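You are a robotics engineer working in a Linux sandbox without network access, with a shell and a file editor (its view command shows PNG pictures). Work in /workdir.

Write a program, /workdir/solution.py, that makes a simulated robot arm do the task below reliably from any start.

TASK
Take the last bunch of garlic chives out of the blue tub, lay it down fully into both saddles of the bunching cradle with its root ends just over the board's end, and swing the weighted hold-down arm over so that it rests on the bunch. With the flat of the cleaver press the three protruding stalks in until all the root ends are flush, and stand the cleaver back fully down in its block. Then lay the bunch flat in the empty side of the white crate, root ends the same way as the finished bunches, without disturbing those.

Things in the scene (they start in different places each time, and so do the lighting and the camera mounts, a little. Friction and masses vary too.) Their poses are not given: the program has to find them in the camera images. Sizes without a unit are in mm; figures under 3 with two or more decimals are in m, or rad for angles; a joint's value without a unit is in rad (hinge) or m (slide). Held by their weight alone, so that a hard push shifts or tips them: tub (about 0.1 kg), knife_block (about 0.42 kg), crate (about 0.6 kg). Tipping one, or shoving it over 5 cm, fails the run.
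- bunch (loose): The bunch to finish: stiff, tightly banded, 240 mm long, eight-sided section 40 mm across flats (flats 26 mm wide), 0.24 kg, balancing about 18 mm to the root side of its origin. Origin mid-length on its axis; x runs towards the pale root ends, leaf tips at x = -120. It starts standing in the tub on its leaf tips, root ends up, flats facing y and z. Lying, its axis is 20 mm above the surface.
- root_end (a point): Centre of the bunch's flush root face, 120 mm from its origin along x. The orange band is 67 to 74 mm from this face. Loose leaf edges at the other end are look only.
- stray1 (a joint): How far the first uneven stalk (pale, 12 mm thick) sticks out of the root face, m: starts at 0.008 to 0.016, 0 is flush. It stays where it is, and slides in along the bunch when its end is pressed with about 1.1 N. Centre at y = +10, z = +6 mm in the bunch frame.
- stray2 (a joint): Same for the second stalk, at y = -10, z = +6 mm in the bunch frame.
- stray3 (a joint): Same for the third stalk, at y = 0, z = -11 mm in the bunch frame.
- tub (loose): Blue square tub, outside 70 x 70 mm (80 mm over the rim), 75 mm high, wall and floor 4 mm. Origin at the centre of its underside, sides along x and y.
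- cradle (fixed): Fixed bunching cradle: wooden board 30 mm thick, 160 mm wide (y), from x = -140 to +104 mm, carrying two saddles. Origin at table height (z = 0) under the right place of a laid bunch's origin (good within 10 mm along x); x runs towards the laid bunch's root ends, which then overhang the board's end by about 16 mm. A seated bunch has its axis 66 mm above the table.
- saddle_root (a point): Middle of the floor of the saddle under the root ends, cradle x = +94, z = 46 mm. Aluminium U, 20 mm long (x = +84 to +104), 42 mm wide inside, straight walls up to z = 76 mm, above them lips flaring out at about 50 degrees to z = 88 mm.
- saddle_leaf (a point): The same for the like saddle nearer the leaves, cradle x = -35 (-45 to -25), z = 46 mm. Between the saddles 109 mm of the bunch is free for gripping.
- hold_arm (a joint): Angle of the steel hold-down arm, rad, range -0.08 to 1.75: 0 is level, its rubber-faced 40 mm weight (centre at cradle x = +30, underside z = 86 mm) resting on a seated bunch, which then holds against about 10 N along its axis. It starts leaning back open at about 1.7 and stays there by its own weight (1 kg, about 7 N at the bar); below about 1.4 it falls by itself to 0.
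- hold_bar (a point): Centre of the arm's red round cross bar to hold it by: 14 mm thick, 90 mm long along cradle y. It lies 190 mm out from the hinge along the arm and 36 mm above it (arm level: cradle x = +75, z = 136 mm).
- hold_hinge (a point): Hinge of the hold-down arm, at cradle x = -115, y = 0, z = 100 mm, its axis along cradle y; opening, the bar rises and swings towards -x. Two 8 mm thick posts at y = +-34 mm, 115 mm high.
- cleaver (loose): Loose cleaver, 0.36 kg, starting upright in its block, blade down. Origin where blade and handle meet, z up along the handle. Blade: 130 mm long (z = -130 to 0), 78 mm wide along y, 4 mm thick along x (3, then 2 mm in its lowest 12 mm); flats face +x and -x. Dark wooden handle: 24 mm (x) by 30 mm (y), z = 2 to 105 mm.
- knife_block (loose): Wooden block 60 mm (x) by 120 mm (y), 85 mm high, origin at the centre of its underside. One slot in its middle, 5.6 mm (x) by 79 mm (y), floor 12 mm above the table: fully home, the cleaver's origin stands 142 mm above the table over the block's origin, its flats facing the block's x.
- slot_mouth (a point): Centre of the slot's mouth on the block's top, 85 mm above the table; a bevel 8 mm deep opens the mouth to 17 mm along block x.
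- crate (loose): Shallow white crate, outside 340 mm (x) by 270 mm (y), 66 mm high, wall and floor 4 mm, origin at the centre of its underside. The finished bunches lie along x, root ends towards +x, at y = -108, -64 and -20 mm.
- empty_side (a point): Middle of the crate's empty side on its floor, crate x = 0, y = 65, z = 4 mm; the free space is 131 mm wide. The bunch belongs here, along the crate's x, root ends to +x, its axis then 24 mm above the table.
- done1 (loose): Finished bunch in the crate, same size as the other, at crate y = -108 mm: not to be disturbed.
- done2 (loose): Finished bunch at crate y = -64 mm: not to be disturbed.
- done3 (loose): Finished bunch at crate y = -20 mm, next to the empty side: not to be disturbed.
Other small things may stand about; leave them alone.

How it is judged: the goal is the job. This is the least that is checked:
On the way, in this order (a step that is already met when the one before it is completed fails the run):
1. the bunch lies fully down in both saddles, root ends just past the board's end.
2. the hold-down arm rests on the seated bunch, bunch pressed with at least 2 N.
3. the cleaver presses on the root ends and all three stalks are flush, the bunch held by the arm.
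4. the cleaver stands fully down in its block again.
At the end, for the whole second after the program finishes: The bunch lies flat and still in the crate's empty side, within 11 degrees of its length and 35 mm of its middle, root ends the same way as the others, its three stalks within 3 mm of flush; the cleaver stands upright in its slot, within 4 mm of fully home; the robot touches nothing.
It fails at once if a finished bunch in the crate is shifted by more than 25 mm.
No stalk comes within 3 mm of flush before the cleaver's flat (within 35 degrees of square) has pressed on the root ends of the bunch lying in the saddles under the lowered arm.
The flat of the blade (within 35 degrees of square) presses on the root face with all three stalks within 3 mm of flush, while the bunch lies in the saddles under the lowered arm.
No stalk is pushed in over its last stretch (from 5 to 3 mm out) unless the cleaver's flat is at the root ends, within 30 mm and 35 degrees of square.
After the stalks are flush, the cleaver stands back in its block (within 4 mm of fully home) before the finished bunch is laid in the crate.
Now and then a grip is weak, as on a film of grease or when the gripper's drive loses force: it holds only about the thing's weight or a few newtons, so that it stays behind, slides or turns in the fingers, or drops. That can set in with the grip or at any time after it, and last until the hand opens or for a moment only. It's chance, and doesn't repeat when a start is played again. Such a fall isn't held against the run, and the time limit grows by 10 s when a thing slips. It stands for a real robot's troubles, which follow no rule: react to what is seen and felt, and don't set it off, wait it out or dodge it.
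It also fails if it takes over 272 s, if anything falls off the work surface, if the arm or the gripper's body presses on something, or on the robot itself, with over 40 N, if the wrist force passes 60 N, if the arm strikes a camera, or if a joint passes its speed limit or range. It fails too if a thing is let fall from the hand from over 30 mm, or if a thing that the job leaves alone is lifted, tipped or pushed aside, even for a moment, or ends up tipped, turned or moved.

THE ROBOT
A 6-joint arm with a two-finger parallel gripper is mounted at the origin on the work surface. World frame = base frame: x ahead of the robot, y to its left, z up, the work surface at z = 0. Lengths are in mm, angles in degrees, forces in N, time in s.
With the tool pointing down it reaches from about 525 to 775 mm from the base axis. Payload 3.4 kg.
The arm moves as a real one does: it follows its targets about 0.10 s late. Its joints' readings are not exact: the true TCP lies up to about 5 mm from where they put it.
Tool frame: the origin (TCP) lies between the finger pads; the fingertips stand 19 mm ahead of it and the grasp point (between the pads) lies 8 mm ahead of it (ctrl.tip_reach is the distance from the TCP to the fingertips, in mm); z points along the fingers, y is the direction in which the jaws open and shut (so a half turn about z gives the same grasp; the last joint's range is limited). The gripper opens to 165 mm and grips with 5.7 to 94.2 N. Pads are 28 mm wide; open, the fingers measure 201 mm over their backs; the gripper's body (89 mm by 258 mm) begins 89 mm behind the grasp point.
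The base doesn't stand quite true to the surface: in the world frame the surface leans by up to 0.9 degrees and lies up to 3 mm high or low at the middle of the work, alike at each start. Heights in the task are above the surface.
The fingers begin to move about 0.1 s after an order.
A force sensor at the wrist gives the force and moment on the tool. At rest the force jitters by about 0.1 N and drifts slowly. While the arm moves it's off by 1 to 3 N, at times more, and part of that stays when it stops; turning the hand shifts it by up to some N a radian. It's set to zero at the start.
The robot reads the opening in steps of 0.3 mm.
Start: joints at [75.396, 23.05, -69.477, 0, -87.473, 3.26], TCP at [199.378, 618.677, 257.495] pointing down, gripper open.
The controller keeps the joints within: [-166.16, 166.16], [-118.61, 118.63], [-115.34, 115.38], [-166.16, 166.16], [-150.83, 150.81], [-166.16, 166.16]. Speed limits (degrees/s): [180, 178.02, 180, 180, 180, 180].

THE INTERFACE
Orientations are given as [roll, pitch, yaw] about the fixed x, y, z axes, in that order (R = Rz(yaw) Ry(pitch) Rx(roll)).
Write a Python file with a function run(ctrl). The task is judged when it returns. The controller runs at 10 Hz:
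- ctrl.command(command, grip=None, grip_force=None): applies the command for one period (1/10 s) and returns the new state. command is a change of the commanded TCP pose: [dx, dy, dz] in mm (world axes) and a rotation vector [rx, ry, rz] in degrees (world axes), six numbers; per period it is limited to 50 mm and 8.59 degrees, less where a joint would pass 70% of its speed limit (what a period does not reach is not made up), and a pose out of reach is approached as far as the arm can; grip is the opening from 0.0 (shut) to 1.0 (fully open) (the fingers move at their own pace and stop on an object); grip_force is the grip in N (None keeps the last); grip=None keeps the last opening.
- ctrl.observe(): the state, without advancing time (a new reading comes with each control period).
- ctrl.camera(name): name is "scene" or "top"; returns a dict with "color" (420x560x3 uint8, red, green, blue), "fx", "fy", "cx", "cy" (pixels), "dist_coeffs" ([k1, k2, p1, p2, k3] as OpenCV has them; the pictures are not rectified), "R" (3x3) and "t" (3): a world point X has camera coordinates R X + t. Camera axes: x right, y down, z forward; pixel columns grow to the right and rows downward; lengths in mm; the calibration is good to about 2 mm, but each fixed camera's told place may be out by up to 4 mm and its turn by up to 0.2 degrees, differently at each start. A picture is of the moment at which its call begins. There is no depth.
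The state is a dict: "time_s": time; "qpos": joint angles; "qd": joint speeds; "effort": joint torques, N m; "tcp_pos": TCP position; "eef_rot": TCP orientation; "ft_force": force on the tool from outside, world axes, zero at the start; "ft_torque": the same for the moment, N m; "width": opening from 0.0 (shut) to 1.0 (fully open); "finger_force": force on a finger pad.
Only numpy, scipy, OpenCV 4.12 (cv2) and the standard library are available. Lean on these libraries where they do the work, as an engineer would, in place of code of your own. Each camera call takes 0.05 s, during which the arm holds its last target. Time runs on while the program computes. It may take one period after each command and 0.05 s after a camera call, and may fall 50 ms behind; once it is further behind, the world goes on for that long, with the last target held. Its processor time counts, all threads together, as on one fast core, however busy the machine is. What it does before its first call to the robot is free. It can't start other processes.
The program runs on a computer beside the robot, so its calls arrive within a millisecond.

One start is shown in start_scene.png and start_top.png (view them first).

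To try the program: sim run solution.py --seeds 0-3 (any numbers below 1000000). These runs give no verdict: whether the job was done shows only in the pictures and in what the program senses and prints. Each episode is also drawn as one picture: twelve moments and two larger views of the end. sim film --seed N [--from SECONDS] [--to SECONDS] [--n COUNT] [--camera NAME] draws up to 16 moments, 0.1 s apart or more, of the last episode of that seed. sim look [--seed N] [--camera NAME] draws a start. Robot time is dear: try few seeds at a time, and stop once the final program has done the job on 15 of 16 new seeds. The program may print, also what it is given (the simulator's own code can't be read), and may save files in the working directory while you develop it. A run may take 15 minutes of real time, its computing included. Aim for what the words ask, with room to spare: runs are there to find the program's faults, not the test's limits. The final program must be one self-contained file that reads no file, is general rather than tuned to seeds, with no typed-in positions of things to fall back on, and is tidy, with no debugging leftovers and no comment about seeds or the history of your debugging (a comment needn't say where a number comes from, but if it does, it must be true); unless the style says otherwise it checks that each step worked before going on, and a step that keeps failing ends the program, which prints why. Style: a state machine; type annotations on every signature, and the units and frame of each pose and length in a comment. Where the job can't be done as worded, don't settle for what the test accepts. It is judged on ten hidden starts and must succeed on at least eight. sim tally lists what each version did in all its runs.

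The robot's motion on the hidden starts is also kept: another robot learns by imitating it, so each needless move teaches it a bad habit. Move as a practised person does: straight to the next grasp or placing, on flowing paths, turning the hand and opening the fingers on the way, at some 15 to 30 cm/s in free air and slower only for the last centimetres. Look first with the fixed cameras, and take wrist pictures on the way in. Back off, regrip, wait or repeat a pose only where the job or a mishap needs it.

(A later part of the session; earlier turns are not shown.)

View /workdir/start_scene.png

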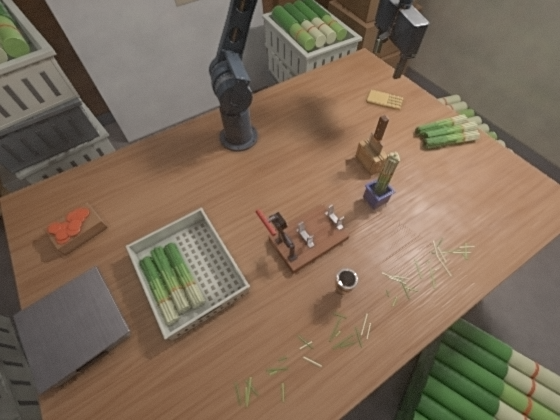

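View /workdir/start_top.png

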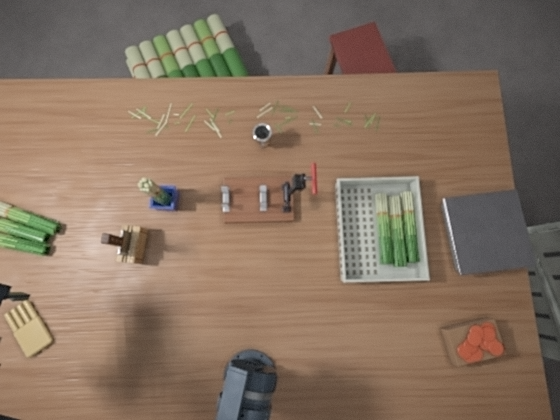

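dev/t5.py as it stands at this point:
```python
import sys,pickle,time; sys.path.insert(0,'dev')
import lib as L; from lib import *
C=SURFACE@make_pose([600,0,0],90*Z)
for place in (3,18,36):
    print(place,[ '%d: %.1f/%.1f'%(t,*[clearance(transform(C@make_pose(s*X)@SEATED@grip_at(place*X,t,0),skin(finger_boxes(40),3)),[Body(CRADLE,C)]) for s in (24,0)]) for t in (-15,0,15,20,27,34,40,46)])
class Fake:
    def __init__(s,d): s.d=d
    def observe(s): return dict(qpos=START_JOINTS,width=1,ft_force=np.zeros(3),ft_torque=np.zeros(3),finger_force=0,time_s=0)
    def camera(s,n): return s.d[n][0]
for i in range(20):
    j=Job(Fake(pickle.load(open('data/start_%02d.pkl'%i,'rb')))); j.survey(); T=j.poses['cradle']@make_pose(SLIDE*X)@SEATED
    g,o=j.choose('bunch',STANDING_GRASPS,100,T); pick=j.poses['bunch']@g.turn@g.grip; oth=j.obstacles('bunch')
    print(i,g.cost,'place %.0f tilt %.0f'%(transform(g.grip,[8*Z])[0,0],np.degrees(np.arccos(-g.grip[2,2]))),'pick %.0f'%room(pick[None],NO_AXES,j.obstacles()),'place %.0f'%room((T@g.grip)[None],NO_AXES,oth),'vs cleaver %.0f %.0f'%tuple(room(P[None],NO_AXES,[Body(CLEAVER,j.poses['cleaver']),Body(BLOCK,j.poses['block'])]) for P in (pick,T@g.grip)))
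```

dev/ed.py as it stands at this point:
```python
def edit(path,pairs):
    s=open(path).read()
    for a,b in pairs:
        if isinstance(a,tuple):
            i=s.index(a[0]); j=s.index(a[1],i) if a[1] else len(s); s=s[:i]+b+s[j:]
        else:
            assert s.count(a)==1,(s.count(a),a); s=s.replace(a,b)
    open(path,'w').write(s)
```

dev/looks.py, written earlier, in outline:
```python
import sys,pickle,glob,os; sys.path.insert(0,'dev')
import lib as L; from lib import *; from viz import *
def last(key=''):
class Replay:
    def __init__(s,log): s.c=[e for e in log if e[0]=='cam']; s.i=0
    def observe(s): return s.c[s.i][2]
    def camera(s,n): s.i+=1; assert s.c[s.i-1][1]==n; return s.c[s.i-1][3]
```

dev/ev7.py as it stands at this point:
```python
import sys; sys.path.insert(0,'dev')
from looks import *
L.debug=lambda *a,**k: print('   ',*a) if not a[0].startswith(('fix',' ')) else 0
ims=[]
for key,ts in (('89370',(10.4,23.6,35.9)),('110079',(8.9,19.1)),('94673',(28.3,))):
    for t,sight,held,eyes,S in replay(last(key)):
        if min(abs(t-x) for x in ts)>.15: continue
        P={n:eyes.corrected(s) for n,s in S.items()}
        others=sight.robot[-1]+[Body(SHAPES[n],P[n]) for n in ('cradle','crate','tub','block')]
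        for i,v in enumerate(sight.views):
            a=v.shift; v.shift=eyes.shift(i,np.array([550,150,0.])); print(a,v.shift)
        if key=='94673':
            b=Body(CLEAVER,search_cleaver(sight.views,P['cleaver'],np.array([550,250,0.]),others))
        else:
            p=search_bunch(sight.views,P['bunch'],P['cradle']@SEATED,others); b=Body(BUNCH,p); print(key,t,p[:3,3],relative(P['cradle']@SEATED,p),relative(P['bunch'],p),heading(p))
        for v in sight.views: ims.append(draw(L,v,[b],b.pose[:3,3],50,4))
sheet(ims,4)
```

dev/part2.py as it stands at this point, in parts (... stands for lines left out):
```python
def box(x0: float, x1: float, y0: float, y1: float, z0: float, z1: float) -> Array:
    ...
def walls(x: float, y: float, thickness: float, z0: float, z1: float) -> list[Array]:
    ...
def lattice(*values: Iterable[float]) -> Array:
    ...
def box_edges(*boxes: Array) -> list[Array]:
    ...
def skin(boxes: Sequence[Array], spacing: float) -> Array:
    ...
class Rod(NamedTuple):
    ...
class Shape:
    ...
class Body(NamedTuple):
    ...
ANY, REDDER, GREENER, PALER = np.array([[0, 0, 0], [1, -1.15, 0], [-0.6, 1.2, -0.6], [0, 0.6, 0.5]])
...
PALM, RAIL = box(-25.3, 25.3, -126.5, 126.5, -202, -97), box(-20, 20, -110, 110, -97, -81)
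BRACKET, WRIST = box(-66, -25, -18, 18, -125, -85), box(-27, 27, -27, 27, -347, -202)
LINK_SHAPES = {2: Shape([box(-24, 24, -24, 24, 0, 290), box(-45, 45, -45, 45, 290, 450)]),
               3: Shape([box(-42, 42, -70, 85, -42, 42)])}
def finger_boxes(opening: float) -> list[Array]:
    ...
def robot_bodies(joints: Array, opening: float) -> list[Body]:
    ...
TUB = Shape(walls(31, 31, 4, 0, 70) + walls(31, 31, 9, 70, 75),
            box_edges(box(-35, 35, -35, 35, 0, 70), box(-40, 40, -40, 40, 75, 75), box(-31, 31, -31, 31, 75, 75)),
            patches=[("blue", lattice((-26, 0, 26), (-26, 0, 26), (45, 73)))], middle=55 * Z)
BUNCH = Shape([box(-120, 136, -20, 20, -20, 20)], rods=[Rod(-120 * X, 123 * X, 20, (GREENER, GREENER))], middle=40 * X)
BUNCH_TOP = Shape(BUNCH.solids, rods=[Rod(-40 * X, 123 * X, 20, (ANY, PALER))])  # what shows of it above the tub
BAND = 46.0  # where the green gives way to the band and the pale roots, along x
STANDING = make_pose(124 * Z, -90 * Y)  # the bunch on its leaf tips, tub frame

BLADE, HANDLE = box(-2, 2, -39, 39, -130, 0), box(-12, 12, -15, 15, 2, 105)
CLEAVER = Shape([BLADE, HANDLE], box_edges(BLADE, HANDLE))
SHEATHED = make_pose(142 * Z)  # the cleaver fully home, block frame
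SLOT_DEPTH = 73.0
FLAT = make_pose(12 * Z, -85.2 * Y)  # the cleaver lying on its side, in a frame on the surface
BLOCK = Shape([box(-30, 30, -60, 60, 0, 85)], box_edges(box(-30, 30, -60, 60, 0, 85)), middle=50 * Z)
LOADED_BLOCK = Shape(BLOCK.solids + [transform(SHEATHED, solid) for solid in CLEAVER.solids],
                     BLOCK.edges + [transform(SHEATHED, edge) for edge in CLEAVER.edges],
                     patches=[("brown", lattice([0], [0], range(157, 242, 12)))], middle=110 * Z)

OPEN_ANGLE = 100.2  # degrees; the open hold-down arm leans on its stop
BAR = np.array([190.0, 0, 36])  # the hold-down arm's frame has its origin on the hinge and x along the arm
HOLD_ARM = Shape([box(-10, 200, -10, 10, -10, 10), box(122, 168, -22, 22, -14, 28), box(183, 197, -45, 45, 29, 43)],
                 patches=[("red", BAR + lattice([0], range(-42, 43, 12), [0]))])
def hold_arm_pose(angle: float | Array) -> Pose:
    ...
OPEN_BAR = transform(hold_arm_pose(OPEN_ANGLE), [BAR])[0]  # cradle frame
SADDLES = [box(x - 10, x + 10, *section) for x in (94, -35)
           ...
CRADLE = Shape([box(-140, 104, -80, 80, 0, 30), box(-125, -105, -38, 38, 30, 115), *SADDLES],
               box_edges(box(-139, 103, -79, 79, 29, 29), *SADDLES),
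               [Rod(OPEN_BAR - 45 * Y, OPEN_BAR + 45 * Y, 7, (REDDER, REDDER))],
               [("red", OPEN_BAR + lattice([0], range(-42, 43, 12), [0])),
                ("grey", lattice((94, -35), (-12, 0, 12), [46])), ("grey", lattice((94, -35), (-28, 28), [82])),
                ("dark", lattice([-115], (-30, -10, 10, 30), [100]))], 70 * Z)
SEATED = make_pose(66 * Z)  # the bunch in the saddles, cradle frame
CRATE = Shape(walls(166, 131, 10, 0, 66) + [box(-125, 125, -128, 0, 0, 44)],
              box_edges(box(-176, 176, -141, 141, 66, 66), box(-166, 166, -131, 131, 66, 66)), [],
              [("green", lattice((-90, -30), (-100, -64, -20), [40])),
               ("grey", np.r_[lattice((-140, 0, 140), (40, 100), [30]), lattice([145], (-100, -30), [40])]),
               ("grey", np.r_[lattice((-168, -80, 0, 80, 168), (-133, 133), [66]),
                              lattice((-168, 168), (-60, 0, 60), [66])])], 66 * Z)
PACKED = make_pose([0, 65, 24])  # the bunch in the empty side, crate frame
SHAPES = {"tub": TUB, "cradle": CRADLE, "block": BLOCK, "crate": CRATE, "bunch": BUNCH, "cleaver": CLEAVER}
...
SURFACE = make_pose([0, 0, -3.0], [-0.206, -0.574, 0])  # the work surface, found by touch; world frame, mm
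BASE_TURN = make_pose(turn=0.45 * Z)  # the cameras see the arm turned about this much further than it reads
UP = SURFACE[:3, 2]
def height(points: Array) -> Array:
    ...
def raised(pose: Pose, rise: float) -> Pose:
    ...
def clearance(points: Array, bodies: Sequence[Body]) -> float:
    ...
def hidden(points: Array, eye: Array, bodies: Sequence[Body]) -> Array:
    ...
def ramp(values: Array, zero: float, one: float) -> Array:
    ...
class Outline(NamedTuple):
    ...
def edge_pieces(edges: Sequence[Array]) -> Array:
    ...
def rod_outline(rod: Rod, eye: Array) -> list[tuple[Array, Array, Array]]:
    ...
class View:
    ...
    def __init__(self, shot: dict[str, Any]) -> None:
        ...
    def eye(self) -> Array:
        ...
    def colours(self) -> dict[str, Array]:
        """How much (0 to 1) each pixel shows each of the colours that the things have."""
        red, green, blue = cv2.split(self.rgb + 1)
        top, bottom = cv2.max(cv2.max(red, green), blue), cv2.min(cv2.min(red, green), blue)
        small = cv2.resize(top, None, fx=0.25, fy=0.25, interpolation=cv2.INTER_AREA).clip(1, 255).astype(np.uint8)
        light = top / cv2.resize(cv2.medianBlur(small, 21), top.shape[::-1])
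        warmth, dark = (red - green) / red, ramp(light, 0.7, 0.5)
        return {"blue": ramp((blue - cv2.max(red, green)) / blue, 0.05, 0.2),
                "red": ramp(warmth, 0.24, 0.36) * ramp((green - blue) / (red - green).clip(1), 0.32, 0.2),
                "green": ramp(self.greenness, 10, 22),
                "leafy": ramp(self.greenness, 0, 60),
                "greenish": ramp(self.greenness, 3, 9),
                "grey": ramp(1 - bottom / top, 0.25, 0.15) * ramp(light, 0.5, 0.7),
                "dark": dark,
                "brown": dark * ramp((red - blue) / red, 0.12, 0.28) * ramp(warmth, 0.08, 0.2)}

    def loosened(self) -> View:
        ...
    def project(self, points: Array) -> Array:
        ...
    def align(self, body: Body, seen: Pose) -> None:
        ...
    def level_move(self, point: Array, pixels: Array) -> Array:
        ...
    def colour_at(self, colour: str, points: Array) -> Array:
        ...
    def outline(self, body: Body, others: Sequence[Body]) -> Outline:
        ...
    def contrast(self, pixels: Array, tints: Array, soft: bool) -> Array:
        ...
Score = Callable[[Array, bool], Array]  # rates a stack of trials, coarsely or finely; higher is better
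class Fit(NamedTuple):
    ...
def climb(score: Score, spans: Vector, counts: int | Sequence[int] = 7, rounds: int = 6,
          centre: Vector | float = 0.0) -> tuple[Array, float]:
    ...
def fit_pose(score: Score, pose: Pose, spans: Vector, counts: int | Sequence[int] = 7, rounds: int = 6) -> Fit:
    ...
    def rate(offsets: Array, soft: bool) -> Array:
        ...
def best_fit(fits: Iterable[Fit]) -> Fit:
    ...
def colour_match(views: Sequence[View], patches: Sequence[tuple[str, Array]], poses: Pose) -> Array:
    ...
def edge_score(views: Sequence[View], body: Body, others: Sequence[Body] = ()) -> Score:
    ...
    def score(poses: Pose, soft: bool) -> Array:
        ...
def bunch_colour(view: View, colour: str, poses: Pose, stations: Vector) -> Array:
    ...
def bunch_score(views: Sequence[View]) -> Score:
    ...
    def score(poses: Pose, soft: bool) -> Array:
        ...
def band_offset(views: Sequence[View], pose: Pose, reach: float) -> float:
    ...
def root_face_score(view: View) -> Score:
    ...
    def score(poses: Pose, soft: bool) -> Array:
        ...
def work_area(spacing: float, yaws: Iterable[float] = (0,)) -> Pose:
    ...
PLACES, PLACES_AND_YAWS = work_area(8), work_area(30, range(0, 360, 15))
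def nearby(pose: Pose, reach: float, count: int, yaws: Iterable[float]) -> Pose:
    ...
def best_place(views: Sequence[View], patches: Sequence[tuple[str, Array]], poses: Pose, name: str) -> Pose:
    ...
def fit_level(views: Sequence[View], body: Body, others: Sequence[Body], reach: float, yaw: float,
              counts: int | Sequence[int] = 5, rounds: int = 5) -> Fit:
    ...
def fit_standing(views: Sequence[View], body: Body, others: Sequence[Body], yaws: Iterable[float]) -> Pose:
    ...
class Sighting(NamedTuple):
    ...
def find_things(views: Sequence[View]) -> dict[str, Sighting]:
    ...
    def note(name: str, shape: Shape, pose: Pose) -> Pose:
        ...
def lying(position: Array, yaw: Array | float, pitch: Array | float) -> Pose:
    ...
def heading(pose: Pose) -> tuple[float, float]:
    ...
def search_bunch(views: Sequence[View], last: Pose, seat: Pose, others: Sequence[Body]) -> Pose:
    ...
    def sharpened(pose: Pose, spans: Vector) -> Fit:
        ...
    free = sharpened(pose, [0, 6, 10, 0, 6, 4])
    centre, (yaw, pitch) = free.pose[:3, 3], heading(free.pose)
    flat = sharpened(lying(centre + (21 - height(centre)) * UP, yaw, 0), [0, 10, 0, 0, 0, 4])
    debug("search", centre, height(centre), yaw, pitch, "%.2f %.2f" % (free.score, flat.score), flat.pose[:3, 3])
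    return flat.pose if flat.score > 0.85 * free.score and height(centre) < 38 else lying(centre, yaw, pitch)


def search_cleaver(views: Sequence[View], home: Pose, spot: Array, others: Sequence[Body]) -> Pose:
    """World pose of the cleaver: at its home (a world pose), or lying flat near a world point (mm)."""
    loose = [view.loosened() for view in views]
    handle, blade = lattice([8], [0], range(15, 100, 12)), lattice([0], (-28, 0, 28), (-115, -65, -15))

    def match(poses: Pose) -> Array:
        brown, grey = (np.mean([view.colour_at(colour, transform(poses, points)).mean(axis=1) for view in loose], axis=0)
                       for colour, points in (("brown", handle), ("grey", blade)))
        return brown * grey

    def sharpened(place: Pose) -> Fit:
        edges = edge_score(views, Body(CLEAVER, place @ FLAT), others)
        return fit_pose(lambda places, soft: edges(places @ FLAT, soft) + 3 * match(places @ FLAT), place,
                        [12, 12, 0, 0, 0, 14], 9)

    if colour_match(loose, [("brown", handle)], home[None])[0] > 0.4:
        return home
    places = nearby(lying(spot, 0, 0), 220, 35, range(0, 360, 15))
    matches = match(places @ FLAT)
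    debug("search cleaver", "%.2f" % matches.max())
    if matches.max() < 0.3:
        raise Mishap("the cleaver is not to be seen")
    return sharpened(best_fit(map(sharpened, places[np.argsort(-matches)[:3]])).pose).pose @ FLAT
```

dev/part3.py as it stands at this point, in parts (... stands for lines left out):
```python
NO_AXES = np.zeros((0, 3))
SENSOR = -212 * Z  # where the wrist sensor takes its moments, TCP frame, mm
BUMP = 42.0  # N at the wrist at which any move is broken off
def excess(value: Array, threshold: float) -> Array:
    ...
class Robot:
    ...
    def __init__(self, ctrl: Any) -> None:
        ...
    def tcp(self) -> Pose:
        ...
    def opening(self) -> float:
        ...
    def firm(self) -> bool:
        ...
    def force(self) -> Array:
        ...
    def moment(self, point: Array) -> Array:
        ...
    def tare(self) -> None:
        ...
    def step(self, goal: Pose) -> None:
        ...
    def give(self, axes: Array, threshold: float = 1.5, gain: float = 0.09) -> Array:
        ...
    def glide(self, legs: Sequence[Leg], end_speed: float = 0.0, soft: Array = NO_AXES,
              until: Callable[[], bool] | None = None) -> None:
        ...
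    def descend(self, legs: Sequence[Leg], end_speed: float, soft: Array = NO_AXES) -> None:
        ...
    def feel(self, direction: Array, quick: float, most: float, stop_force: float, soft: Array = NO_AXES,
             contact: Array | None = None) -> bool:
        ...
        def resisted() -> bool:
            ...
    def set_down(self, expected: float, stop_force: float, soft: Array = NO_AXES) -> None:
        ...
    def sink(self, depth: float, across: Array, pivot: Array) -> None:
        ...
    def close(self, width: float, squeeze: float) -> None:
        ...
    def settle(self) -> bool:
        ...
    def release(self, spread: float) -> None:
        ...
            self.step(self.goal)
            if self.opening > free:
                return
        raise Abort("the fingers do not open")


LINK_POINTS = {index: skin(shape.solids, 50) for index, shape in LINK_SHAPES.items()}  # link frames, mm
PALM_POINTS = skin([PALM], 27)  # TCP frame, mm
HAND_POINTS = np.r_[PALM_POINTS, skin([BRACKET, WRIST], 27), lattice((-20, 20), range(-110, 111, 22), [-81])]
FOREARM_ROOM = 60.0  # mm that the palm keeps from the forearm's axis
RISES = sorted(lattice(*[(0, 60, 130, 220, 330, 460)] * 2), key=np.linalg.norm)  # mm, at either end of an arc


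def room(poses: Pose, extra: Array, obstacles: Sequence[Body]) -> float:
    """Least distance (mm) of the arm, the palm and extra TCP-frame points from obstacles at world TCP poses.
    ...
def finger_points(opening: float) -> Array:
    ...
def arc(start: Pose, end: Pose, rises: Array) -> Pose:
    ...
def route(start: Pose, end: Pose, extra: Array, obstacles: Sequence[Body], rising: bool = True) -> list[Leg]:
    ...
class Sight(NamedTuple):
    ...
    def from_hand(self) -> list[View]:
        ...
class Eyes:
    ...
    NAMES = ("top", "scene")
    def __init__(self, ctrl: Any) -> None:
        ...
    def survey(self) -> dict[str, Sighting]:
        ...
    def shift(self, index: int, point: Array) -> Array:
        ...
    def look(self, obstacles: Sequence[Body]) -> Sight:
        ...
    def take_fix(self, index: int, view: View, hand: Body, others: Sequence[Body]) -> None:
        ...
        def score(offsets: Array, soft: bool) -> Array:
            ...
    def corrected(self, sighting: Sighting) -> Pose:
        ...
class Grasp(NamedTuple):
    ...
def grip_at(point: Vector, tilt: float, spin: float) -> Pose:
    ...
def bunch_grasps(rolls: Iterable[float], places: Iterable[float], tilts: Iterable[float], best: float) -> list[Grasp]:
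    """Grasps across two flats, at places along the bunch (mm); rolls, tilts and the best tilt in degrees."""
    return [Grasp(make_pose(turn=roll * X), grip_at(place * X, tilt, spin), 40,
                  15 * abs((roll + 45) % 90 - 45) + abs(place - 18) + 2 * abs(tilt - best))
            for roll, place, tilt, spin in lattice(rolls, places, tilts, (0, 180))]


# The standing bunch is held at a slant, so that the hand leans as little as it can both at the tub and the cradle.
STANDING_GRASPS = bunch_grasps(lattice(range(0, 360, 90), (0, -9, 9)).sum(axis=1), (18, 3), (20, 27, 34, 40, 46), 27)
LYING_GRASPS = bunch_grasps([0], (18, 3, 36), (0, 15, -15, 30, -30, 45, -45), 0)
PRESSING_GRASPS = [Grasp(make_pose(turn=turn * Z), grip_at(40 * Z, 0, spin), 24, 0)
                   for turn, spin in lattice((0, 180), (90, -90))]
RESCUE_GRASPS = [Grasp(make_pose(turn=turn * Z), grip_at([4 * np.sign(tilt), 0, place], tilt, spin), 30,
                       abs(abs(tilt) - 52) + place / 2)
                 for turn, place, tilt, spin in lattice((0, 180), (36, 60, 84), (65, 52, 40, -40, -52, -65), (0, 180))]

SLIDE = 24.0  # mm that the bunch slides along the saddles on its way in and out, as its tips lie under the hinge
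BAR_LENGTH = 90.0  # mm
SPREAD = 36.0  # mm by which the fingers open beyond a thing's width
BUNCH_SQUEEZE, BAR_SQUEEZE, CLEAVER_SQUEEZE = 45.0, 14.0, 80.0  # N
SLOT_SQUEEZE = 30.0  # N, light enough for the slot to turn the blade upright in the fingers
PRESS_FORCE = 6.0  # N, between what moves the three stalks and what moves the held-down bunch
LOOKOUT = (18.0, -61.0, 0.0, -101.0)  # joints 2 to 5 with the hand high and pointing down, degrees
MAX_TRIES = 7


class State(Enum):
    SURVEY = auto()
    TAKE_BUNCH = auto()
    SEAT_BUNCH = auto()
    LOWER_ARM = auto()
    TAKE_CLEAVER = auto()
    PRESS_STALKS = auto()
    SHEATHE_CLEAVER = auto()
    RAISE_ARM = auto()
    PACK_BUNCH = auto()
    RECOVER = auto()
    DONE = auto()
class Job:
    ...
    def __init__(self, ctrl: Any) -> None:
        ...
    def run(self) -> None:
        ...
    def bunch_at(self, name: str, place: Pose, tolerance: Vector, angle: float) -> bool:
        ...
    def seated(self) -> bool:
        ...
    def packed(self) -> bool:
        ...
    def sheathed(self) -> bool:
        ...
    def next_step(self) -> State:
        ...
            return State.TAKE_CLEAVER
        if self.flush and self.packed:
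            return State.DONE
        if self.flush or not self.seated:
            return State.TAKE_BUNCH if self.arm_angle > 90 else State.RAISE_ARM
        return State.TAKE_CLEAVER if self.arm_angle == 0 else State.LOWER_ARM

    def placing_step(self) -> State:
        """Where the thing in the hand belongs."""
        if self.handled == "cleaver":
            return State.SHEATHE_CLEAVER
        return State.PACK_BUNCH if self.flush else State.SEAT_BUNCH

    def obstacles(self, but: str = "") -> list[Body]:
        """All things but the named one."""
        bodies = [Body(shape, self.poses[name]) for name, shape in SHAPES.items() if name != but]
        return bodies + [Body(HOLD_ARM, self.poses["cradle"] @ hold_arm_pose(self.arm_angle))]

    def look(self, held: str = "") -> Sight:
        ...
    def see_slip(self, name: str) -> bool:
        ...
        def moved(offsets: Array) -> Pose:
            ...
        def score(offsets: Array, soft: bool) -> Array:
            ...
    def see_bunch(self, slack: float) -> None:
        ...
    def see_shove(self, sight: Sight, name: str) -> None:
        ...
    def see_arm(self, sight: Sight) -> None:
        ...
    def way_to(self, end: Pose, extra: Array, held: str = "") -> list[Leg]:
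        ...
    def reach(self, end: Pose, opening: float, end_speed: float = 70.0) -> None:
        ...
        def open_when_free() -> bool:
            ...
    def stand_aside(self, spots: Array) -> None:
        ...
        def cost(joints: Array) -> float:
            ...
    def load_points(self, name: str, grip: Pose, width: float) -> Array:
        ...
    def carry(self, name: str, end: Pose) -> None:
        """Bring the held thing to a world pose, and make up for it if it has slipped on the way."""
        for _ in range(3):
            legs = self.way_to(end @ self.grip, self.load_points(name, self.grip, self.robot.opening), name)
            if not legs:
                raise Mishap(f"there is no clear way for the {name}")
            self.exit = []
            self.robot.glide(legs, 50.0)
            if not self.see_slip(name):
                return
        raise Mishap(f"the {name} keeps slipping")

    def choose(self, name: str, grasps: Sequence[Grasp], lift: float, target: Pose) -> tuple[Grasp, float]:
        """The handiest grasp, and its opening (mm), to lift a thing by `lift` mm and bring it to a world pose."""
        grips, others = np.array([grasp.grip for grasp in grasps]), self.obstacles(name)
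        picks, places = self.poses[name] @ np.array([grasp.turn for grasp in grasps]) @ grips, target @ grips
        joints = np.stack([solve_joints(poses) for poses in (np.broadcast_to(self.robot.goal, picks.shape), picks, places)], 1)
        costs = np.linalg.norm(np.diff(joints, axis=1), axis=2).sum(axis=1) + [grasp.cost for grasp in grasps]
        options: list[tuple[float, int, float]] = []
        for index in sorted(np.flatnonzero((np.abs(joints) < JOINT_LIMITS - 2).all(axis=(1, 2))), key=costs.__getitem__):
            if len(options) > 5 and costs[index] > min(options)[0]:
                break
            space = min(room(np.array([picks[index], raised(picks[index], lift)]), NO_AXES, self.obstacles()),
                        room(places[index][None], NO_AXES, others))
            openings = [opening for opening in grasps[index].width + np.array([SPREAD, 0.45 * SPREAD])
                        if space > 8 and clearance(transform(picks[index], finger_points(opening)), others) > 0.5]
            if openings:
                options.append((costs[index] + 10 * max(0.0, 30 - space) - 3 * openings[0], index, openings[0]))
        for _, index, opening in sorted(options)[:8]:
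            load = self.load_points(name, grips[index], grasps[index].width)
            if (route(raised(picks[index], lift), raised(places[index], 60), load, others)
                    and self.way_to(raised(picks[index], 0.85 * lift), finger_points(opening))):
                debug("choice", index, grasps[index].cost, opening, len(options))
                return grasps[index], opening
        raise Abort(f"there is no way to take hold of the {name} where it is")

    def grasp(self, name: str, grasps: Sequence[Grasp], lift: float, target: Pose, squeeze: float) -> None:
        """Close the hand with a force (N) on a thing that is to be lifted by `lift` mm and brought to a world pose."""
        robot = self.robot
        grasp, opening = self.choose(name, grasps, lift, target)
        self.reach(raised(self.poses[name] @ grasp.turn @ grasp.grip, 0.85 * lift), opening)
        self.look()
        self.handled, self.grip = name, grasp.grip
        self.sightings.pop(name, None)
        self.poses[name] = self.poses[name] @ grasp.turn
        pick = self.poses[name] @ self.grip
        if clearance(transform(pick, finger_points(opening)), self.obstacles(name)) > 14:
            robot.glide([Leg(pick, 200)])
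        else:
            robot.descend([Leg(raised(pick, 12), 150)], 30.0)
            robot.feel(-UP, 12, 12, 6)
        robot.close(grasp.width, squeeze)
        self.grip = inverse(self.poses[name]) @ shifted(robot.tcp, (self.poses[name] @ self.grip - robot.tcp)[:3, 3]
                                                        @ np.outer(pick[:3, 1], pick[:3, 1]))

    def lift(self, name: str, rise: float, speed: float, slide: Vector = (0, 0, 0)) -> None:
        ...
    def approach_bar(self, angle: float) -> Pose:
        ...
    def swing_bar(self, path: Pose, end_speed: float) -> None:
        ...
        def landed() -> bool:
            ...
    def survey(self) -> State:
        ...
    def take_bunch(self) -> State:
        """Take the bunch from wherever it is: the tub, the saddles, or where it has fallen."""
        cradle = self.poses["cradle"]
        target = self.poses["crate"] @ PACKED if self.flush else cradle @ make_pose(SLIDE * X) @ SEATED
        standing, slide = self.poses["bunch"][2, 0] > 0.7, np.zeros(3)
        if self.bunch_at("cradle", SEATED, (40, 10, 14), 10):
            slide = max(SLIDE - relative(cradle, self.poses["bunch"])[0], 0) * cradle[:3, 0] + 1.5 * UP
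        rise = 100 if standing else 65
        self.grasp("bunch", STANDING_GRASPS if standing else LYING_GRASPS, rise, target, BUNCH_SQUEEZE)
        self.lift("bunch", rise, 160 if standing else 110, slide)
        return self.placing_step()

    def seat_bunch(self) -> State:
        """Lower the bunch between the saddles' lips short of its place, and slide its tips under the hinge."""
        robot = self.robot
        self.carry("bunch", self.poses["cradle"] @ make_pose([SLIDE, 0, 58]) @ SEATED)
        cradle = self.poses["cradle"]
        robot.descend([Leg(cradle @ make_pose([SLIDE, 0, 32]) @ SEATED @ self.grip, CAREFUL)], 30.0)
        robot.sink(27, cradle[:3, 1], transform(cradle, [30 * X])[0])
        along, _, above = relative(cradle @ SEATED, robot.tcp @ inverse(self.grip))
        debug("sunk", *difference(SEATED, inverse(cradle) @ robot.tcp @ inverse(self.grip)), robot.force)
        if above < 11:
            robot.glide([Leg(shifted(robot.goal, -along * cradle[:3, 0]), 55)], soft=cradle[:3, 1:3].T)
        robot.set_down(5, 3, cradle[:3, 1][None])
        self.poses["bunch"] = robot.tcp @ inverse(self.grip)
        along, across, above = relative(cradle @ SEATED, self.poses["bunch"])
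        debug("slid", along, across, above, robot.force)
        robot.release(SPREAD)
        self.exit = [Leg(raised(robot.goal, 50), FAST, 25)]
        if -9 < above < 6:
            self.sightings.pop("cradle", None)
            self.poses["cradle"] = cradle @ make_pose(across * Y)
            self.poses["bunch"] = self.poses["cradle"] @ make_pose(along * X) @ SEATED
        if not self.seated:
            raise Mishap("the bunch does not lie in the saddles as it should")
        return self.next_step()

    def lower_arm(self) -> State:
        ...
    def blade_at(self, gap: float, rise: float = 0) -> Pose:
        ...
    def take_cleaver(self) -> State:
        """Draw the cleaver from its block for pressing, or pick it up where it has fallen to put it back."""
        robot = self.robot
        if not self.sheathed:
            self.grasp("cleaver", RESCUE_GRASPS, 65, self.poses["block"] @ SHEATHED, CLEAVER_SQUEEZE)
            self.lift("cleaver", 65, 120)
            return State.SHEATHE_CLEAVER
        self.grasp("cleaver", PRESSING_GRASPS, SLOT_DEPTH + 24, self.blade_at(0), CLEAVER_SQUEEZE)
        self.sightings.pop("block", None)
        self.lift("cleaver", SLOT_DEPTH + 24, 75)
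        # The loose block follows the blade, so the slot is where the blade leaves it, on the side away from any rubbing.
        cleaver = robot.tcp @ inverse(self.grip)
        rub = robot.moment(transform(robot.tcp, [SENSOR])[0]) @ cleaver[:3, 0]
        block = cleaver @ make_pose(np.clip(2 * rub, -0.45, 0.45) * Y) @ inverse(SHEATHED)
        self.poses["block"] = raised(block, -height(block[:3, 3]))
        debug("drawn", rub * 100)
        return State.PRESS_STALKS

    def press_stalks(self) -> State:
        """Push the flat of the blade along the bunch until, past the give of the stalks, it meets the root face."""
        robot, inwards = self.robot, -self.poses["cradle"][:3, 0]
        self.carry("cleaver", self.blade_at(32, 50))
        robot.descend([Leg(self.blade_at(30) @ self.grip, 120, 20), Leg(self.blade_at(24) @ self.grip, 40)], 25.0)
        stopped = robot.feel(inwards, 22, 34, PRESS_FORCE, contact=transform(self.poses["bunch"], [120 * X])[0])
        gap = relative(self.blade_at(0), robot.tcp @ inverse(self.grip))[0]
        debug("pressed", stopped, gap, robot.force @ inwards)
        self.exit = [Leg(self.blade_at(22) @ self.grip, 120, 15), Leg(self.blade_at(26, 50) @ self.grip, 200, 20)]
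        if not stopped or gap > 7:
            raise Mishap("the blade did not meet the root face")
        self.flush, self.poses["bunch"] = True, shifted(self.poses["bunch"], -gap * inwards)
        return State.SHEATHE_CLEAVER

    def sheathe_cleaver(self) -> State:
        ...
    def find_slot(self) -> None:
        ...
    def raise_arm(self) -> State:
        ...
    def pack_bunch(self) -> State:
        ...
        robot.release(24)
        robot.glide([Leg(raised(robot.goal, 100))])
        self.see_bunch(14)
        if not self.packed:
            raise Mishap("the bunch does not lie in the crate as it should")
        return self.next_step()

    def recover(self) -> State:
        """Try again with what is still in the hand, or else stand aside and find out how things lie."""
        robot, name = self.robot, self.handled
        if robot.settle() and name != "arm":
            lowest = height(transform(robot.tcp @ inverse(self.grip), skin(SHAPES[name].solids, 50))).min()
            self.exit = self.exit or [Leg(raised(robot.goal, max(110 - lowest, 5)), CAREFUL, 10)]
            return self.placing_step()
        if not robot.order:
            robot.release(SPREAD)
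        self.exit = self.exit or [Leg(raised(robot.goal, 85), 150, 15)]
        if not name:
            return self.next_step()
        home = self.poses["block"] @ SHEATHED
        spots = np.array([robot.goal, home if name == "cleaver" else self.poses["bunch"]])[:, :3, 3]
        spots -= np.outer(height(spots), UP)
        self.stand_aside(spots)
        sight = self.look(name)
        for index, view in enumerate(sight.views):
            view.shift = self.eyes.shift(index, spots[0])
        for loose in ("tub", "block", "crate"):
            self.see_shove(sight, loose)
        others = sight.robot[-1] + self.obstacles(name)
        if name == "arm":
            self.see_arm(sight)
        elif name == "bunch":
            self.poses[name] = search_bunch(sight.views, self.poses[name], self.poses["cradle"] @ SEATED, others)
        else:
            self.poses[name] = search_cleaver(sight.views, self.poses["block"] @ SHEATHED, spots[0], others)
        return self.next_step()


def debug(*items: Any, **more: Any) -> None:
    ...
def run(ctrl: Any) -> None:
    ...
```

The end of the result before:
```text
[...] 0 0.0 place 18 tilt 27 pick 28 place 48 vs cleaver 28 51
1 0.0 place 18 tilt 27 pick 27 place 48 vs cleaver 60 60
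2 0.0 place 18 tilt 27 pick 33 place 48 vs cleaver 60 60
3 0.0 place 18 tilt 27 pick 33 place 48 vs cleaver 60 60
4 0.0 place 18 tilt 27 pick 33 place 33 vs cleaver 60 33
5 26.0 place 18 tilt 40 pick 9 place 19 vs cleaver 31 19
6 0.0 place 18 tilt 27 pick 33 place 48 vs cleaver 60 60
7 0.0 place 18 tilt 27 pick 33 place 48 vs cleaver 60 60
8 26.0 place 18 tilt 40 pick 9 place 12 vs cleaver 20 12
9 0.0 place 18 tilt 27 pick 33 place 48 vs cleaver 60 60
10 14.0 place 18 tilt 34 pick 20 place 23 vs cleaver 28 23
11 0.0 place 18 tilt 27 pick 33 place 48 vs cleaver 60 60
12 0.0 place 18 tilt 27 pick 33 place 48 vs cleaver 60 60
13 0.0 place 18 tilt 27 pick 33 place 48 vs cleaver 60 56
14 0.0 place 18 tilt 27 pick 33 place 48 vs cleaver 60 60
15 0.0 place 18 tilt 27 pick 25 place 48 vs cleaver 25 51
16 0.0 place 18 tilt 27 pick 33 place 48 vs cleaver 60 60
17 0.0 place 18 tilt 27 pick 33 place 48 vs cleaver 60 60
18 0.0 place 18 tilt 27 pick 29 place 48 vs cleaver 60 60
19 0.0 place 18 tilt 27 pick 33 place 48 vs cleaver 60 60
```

```bash
cd /workdir; cat >> dev/t5.py <<'E'
    if i in (0,4,5,8,10,15,18):
        parts={'palm':(5+1,PALM),'wrist':(6,WRIST),'bracket':(6,BRACKET),'rail':(6,RAIL),'l2':(2,LINK_SHAPES[2].solids[1]),'l3':(3,LINK_SHAPES[3].solids[0])}
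        for nm,P,ob in (('pick',pick,j.obstacles()),('place',T@g.grip,oth)):
            lk=link_poses(solve_joints(P[None])[0]); print('     ',nm,{k:round(clearance(transform(lk[ix],skin([b],3)),ob)) for k,(ix,b) in parts.items()})
E
python3 dev/t5.py | grep -B1 '^  '
```

```text
0 0.0 place 18 tilt 27 pick 28 place 48 vs cleaver 28 51
      pick {'palm': 28, 'wrist': 60, 'bracket': 33, 'rail': 36, 'l2': 60, 'l3': 60}
      place {'palm': 60, 'wrist': 60, 'bracket': 48, 'rail': 50, 'l2': 60, 'l3': 51}
--
4 0.0 place 18 tilt 27 pick 33 place 33 vs cleaver 60 33
      pick {'palm': 60, 'wrist': 60, 'bracket': 33, 'rail': 50, 'l2': 60, 'l3': 60}
      place {'palm': 60, 'wrist': 60, 'bracket': 48, 'rail': 50, 'l2': 60, 'l3': 33}
5 26.0 place 18 tilt 40 pick 9 place 19 vs cleaver 31 19
      pick {'palm': 37, 'wrist': 29, 'bracket': 9, 'rail': 35, 'l2': 60, 'l3': 60}
      place {'palm': 51, 'wrist': 16, 'bracket': 38, 'rail': 37, 'l2': 60, 'l3': 23}
--
8 26.0 place 18 tilt 40 pick 9 place 12 vs cleaver 20 12
      pick {'palm': 21, 'wrist': 19, 'bracket': 9, 'rail': 35, 'l2': 60, 'l3': 60}
      place {'palm': 16, 'wrist': 10, 'bracket': 38, 'rail': 37, 'l2': 60, 'l3': 45}
--
10 14.0 place 18 tilt 34 pick 20 place 23 vs cleaver 28 23
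      pick {'palm': 28, 'wrist': 44, 'bracket': 20, 'rail': 43, 'l2': 60, 'l3': 60}
      place {'palm': 56, 'wrist': 60, 'bracket': 42, 'rail': 43, 'l2': 60, 'l3': 22}
--
15 0.0 place 18 tilt 27 pick 25 place 48 vs cleaver 25 51
      pick {'palm': 25, 'wrist': 50, 'bracket': 33, 'rail': 50, 'l2': 60, 'l3': 60}
      place {'palm': 60, 'wrist': 60, 'bracket': 48, 'rail': 50, 'l2': 60, 'l3': 50}
--
18 0.0 place 18 tilt 27 pick 29 place 48 vs cleaver 60 60
      pick {'palm': 60, 'wrist': 50, 'bracket': 33, 'rail': 50, 'l2': 59, 'l3': 28}
      place {'palm': 60, 'wrist': 60, 'bracket': 48, 'rail': 50, 'l2': 60, 'l3': 60}
```

```bash
cd /workdir; python3 - <<'E'
import sys; sys.path.insert(0,'dev')
from ed import edit
edit('dev/part2.py',[
('FLAT = make_pose(12 * Z, -85.2 * Y)  # the cleaver lying on its side, in a frame on the surface\n','FLAT = 4.8  # degrees by which the cleaver slopes when it lies on its side\n'),
('''                "grey": ramp''','''                "wood": ramp(warmth, 0.12, 0.18),
                "grey": ramp'''),
(('def search_cleaver',None),'''def cleaver_lying(slope: Array | float) -> Pose:
    """The cleaver on its side with its edge on the surface, at a slope in degrees; in a frame under its origin, mm."""
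    slope = np.asarray(slope)[..., None]
    return make_pose((1 + 130 * np.sin(np.radians(slope))) * Z, (slope - 90) * Y)


def search_cleaver(views: Sequence[View], home: Pose, spot: Array, others: Sequence[Body]) -> Pose:
    """World pose of the cleaver: at its home (a world pose), or lying or leaning near a world point (mm)."""
    loose = [view.loosened() for view in views]
    handle, blade = lattice([8], [0], range(15, 100, 16)), lattice([0], (-26, 26), (-115, -65, -15))

    def match(poses: Pose) -> Array:
        brown, grey = (np.mean([view.colour_at(colour, transform(poses, points)).mean(axis=1) for view in loose], 0)
                       for colour, points in (("brown", handle), ("grey", blade)))
        return brown * grey

    def sharpened(place: Pose, slope: float) -> tuple[float, Pose, float]:
        edges = edge_score(views, Body(CLEAVER, place @ cleaver_lying(slope)), others)

        def score(offsets: Array, soft: bool) -> Array:
            poses = place @ make_pose(offsets[:, :3], offsets[:, 3:4] * Z) @ cleaver_lying(slope + offsets[:, 4])
            return edges(poses, soft) + 3 * match(poses)

        best, value = climb(score, [12, 12, 0, 12, 8 * (slope > FLAT)], 7)
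        return value, place @ make_pose(best[:3], best[3] * Z), slope + best[4]

    if colour_match(loose, [("brown", handle)], home[None])[0] > 0.4:
        return home
    places, fits = nearby(lying(spot, 0, 0), 220, 35, range(0, 360, 15)), []
    for slope in (FLAT, 18, 32, 46):
        fit = sharpened(places[match(places @ cleaver_lying(slope)).argmax()], slope)
        fits.append(sharpened(*fit[1:]))
        debug("search cleaver", "%.2f" % fits[-1][0], fits[-1][1][:3, 3], fits[-1][2])
    value, place, slope = max(fits, key=lambda fit: fit[0] + 0.2 * (fit[2] == FLAT))
    if value < 3:
        raise Mishap("the cleaver is not to be seen")
    return place @ cleaver_lying(slope)
'''),
])
edit('dev/part3.py',[
('PALM_POINTS = skin([PALM], 27)','PALM_POINTS = skin([PALM], 22)'),
('skin([BRACKET, WRIST], 27)','skin([BRACKET, WRIST], 18)'),
(('RESCUE_GRASPS = [','SLIDE = 24'),'''RESCUE_GRASPS = [Grasp(make_pose(turn=turn * Z), grip_at([4 * side, 0, place], side * tilt, spin), 30,
                       abs(tilt - 52) + place / 2)
                 for turn, side, place, tilt, spin
                 in lattice((0, 180), (1, -1), (36, 60, 84), (10, 25, 40, 52, 65, 90, 115), (0, 180))]

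'''),
('    RECOVER = auto()\n','    LAY_ASIDE = auto()\n    RECOVER = auto()\n'),
(('    def placing_step(','    def obstacles('),'''    def destination(self, name: str) -> Pose:
        """World pose at which the bunch or the cleaver is to be set down next."""
        if name == "cleaver":
            return self.poses["block"] @ SHEATHED
        return self.poses["crate"] @ PACKED if self.flush else self.poses["cradle"] @ make_pose(SLIDE * X) @ SEATED

    def placing_step(self) -> State:
        """What to do with the thing in the hand: put it where it belongs, if the grip allows that."""
        name = self.handled
        if self.space(name, self.destination(name) @ self.grip, self.robot.opening) < 4:
            return State.LAY_ASIDE
        if name == "cleaver":
            return State.SHEATHE_CLEAVER
        return State.PACK_BUNCH if self.flush else State.SEAT_BUNCH

'''),
('''            if not self.see_slip(name):
                return
        raise Mishap(f"the {name} keeps slipping")
''','''            if not self.see_slip(name):
                return
            if self.space(name, self.destination(name) @ self.grip, self.robot.opening) < 10:
                raise Mishap(f"the {name} has slipped too far in the fingers")
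        raise Mishap(f"the {name} keeps slipping")
'''),
(('    def choose(','        self.reach(raised(self.poses[name] @ grasp.turn'),'''    def space(self, name: str, tcp: Pose, opening: float) -> float:
        """Room (mm) that arm and hand have at a world TCP pose with the named thing; negative if the fingers touch."""
        others = self.obstacles(name)
        if clearance(transform(tcp, finger_points(opening)), others) < 0.5:
            return -1.0
        return room(tcp[None], NO_AXES, others)

    def options(self, name: str, pose: Pose, grasps: Sequence[Grasp], target: Pose | None) -> list[tuple[Grasp, float]]:
        """Grasps and openings (mm), the handiest first, for a thing at a world pose that is to go to another one."""
        grips = np.array([grasp.grip for grasp in grasps])
        picks = pose @ np.array([grasp.turn for grasp in grasps]) @ grips
        places = picks if target is None else target @ grips
        joints = np.stack([solve_joints(poses) for poses in np.broadcast_arrays(self.robot.goal, picks, places)], 1)
        costs = np.linalg.norm(np.diff(joints, axis=1), axis=2).sum(axis=1) + [grasp.cost for grasp in grasps]
        costs[~(np.abs(joints) < JOINT_LIMITS - 2).all(axis=(1, 2))] = np.inf
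        found: list[tuple[float, int, float]] = []
        for index in np.argsort(costs)[:np.isfinite(costs).sum()]:
            if len(found) > 5 and costs[index] > min(found)[0]:
                break
            width, near = grasps[index].width, [*self.obstacles(name), Body(SHAPES[name], pose)]
            spaces = np.array([room(np.array([picks[index], raised(picks[index], 65)]), NO_AXES, near),
                               self.space(name, places[index], width)])
            for spread in (SPREAD, 0.45 * SPREAD) if spaces.min() > 8 else ():
                if clearance(transform(picks[index], finger_points(width + spread)), near[:-1]) > 0.5:
                    cost = costs[index] + 7 * (30 - spaces).clip(0).sum() + 3 * (SPREAD - spread)
                    found.append((cost, index, width + spread))
                    break
        return [(grasps[index], opening) for _, index, opening in sorted(found)]

    def choose(self, name: str, grasps: Sequence[Grasp], lift: float, target: Pose) -> tuple[Grasp, float]:
        """The grasp and opening (mm) to lift a thing by `lift` mm and bring it to a world pose, or at least lift it."""
        for goal in (target, None):
            for grasp, opening in self.options(name, self.poses[name], grasps, goal)[:8]:
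                pick, load = self.poses[name] @ grasp.turn @ grasp.grip, self.load_points(name, grasp.grip, grasp.width)
                onward = goal is None or route(raised(pick, lift), raised(goal @ grasp.grip, 60), load, self.obstacles(name))
                if onward and self.way_to(raised(pick, 0.85 * lift), finger_points(opening)):
                    debug("choice", grasp.cost, opening, goal is None)
                    return grasp, opening
        raise Abort(f"there is no way to take hold of the {name} where it is")

    def grasp(self, name: str, grasps: Sequence[Grasp], lift: float, target: Pose, squeeze: float) -> None:
        """Close the hand with a force (N) on a thing that is to be lifted by `lift` mm and brought to a world pose."""
        robot = self.robot
        grasp, opening = self.choose(name, grasps, lift, target)
'''),
('''        cradle = self.poses["cradle"]
        target = self.poses["crate"] @ PACKED if self.flush else cradle @ make_pose(SLIDE * X) @ SEATED
''','''        cradle, target = self.poses["cradle"], self.destination("bunch")
'''),
('''RESCUE_GRASPS, 65, self.poses["block"] @ SHEATHED, CLEAVER_SQUEEZE)
            self.lift("cleaver", 65, 120)
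            return State.SHEATHE_CLEAVER''','''RESCUE_GRASPS, 65, self.destination("cleaver"), CLEAVER_SQUEEZE)
            self.lift("cleaver", 65, 120)
            return self.placing_step()'''),
('''        self.carry("cleaver", self.blade_at(32, 50))
''','''        self.carry("cleaver", self.blade_at(32, 50))
        if not robot.firm:
            raise Mishap("the grip has become too weak for pressing")
'''),
('''    def recover(''','''    def free_place(self, name: str) -> Pose:
        """The nearest world pose on the bare surface at which the held thing can be laid and then gripped well."""
        rests = [make_pose(20 * Z)] if name == "bunch" else cleaver_lying(FLAT) @ make_pose(turn=[0 * Z, 180 * Z])
        poses = np.concatenate([PLACES_AND_YAWS[::2] @ rest for rest in rests])
        poses = poses[(np.abs(solve_joints(poses @ self.grip)) < JOINT_LIMITS - 5).all(axis=1)]
        points, grasps = skin(SHAPES[name].solids, 20), LYING_GRASPS if name == "bunch" else RESCUE_GRASPS
        load, others = self.load_points(name, self.grip, self.robot.opening), self.obstacles(name)
        for pose in poses[np.argsort(distance(self.robot.goal, poses @ self.grip))]:
            if (self.eyes.first[0].colour_at("wood", transform(pose[None], points * [1.1, 2, 1.1])).min() > 0.5
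                    and clearance(transform(raised(pose, 30), points), others) > 25
                    and self.space(name, pose @ self.grip, self.robot.opening + 16) > 15
                    and self.options(name, pose, grasps, self.destination(name))
                    and self.way_to(raised(pose, 50) @ self.grip, load, name)):
                return pose
        raise Abort(f"the {name} is held badly, and there is nowhere to lay it down")

    def lay_aside(self) -> State:
        """Lay a badly held thing on the bare surface, and have it looked at before it is taken again."""
        robot, name = self.robot, self.handled
        place = self.free_place(name)
        robot.glide(self.way_to(raised(place, 50) @ self.grip, self.load_points(name, self.grip, robot.opening), name), 50.0)
        self.exit = []
        robot.descend([Leg(raised(place, 25) @ self.grip, CAREFUL)], 30.0)
        robot.set_down(25, 3)
        self.poses[name] = place
        robot.release(16)
        return State.RECOVER

    def recover('''),
])
E
cat dev/core.py dev/part2.py dev/part3.py > dev/lib.py
cat > dev/ev7.py <<'E'
import sys,time; sys.path.insert(0,'dev')
from looks import *
L.debug=lambda *a,**k: print('   ',*a) if not a[0].startswith(('fix',' ')) else 0
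ims=[]
for key,t0,spot in (('89370',31.4,(630,220)),('102396',29.1,(460,320)),('94673',28.3,(520,280)),('68751',35.9,(470,330))):
    for t,sight,held,eyes,S in replay(last(key)):
        if abs(t-t0)>.15: continue
        P={n:eyes.corrected(s) for n,s in S.items()}; spot=np.r_[spot,0.]
        others=sight.robot[-1]+[Body(SHAPES[n],P[n]) for n in ('cradle','crate','tub','block')]
        for i,v in enumerate(sight.views): v.shift=eyes.shift(i,spot)
        t=time.time(); b=Body(CLEAVER,search_cleaver(sight.views,P['cleaver'],spot,others)); print(time.time()-t)
        for v in sight.views: ims.append(draw(L,v,[b],b.pose[:3,3],50,4))
        break
sheet(ims,4)
E
python3 dev/ev7.py; sed -i '/if i in (0,4/,$d' dev/t5.py; python3 dev/t5.py | tail -20
```

View /workdir/pics/za.png

```text
    search cleaver 2.73 [659.9 291.2   0. ] 4.8
    search cleaver 5.74 [638.4 262.5  -0.1] 42.35906982421874
    search cleaver 5.99 [638.6 262.9  -0.1] 42.25855509440104
    search cleaver 5.97 [638.5 262.7  -0.1] 42.396799723307296
1.3862416744232178
    search cleaver 3.84 [448.2 171.8   0.4] 4.8
    search cleaver 4.37 [443.2 173.5   0.4] -1.6238606770833295
    search cleaver 2.96 [459.7 156.1   0.6] 12.921284993489587
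    search cleaver 2.38 [498.2 231.6   0.7] 44.18456013997396
1.2358272075653076
    search cleaver 4.82 [592.8 193.4   1. ] 4.8
    search cleaver 4.84 [591.5 193.4   1. ] 7.943196614583332
    search cleaver 4.39 [593.1 182.9   1.1] 16.73199462890625
    search cleaver 3.77 [594.2 173.7   1.1] 27.021077473958336
1.246133804321289
    search cleaver 3.81 [303.  234.1  -1.3] 4.8
    search cleaver 3.86 [301.8 237.3  -1.4] 2.4672648111979187
    search cleaver 2.63 [325.  220.7  -1.1] 16.20677693684896
    search cleaver 2.16 [341.7 200.4  -0.8] 29.40193684895833
1.5140223503112793
0 0.0 place 18 tilt 27 pick 28 place 48 vs cleaver 28 51
1 0.0 place 18 tilt 27 pick 27 place 48 vs cleaver 60 60
2 0.0 place 18 tilt 27 pick 33 place 48 vs cleaver 60 60
3 0.0 place 18 tilt 27 pick 33 place 48 vs cleaver 60 60
4 0.0 place 18 tilt 27 pick 33 place 33 vs cleaver 60 33
5 14.0 place 18 tilt 34 pick 8 place 40 vs cleaver 8 40
6 0.0 place 18 tilt 27 pick 33 place 48 vs cleaver 60 60
7 0.0 place 18 tilt 27 pick 33 place 48 vs cleaver 60 60
8 53.0 place 3 tilt 46 pick 27 place 10 vs cleaver 31 10
9 0.0 place 18 tilt 27 pick 33 place 48 vs cleaver 60 60
10 0.0 place 18 tilt 27 pick 19 place 43 vs cleaver 19 43
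11 0.0 place 18 tilt 27 pick 33 place 48 vs cleaver 60 60
12 0.0 place 18 tilt 27 pick 33 place 48 vs cleaver 60 60
13 0.0 place 18 tilt 27 pick 33 place 48 vs cleaver 60 56
14 0.0 place 18 tilt 27 pick 33 place 48 vs cleaver 60 60
15 0.0 place 18 tilt 27 pick 25 place 48 vs cleaver 25 51
16 0.0 place 18 tilt 27 pick 33 place 48 vs cleaver 60 60
17 0.0 place 18 tilt 27 pick 33 place 48 vs cleaver 60 60
18 0.0 place 18 tilt 27 pick 29 place 48 vs cleaver 60 60
19 0.0 place 18 tilt 27 pick 33 place 48 vs cleaver 60 60
```

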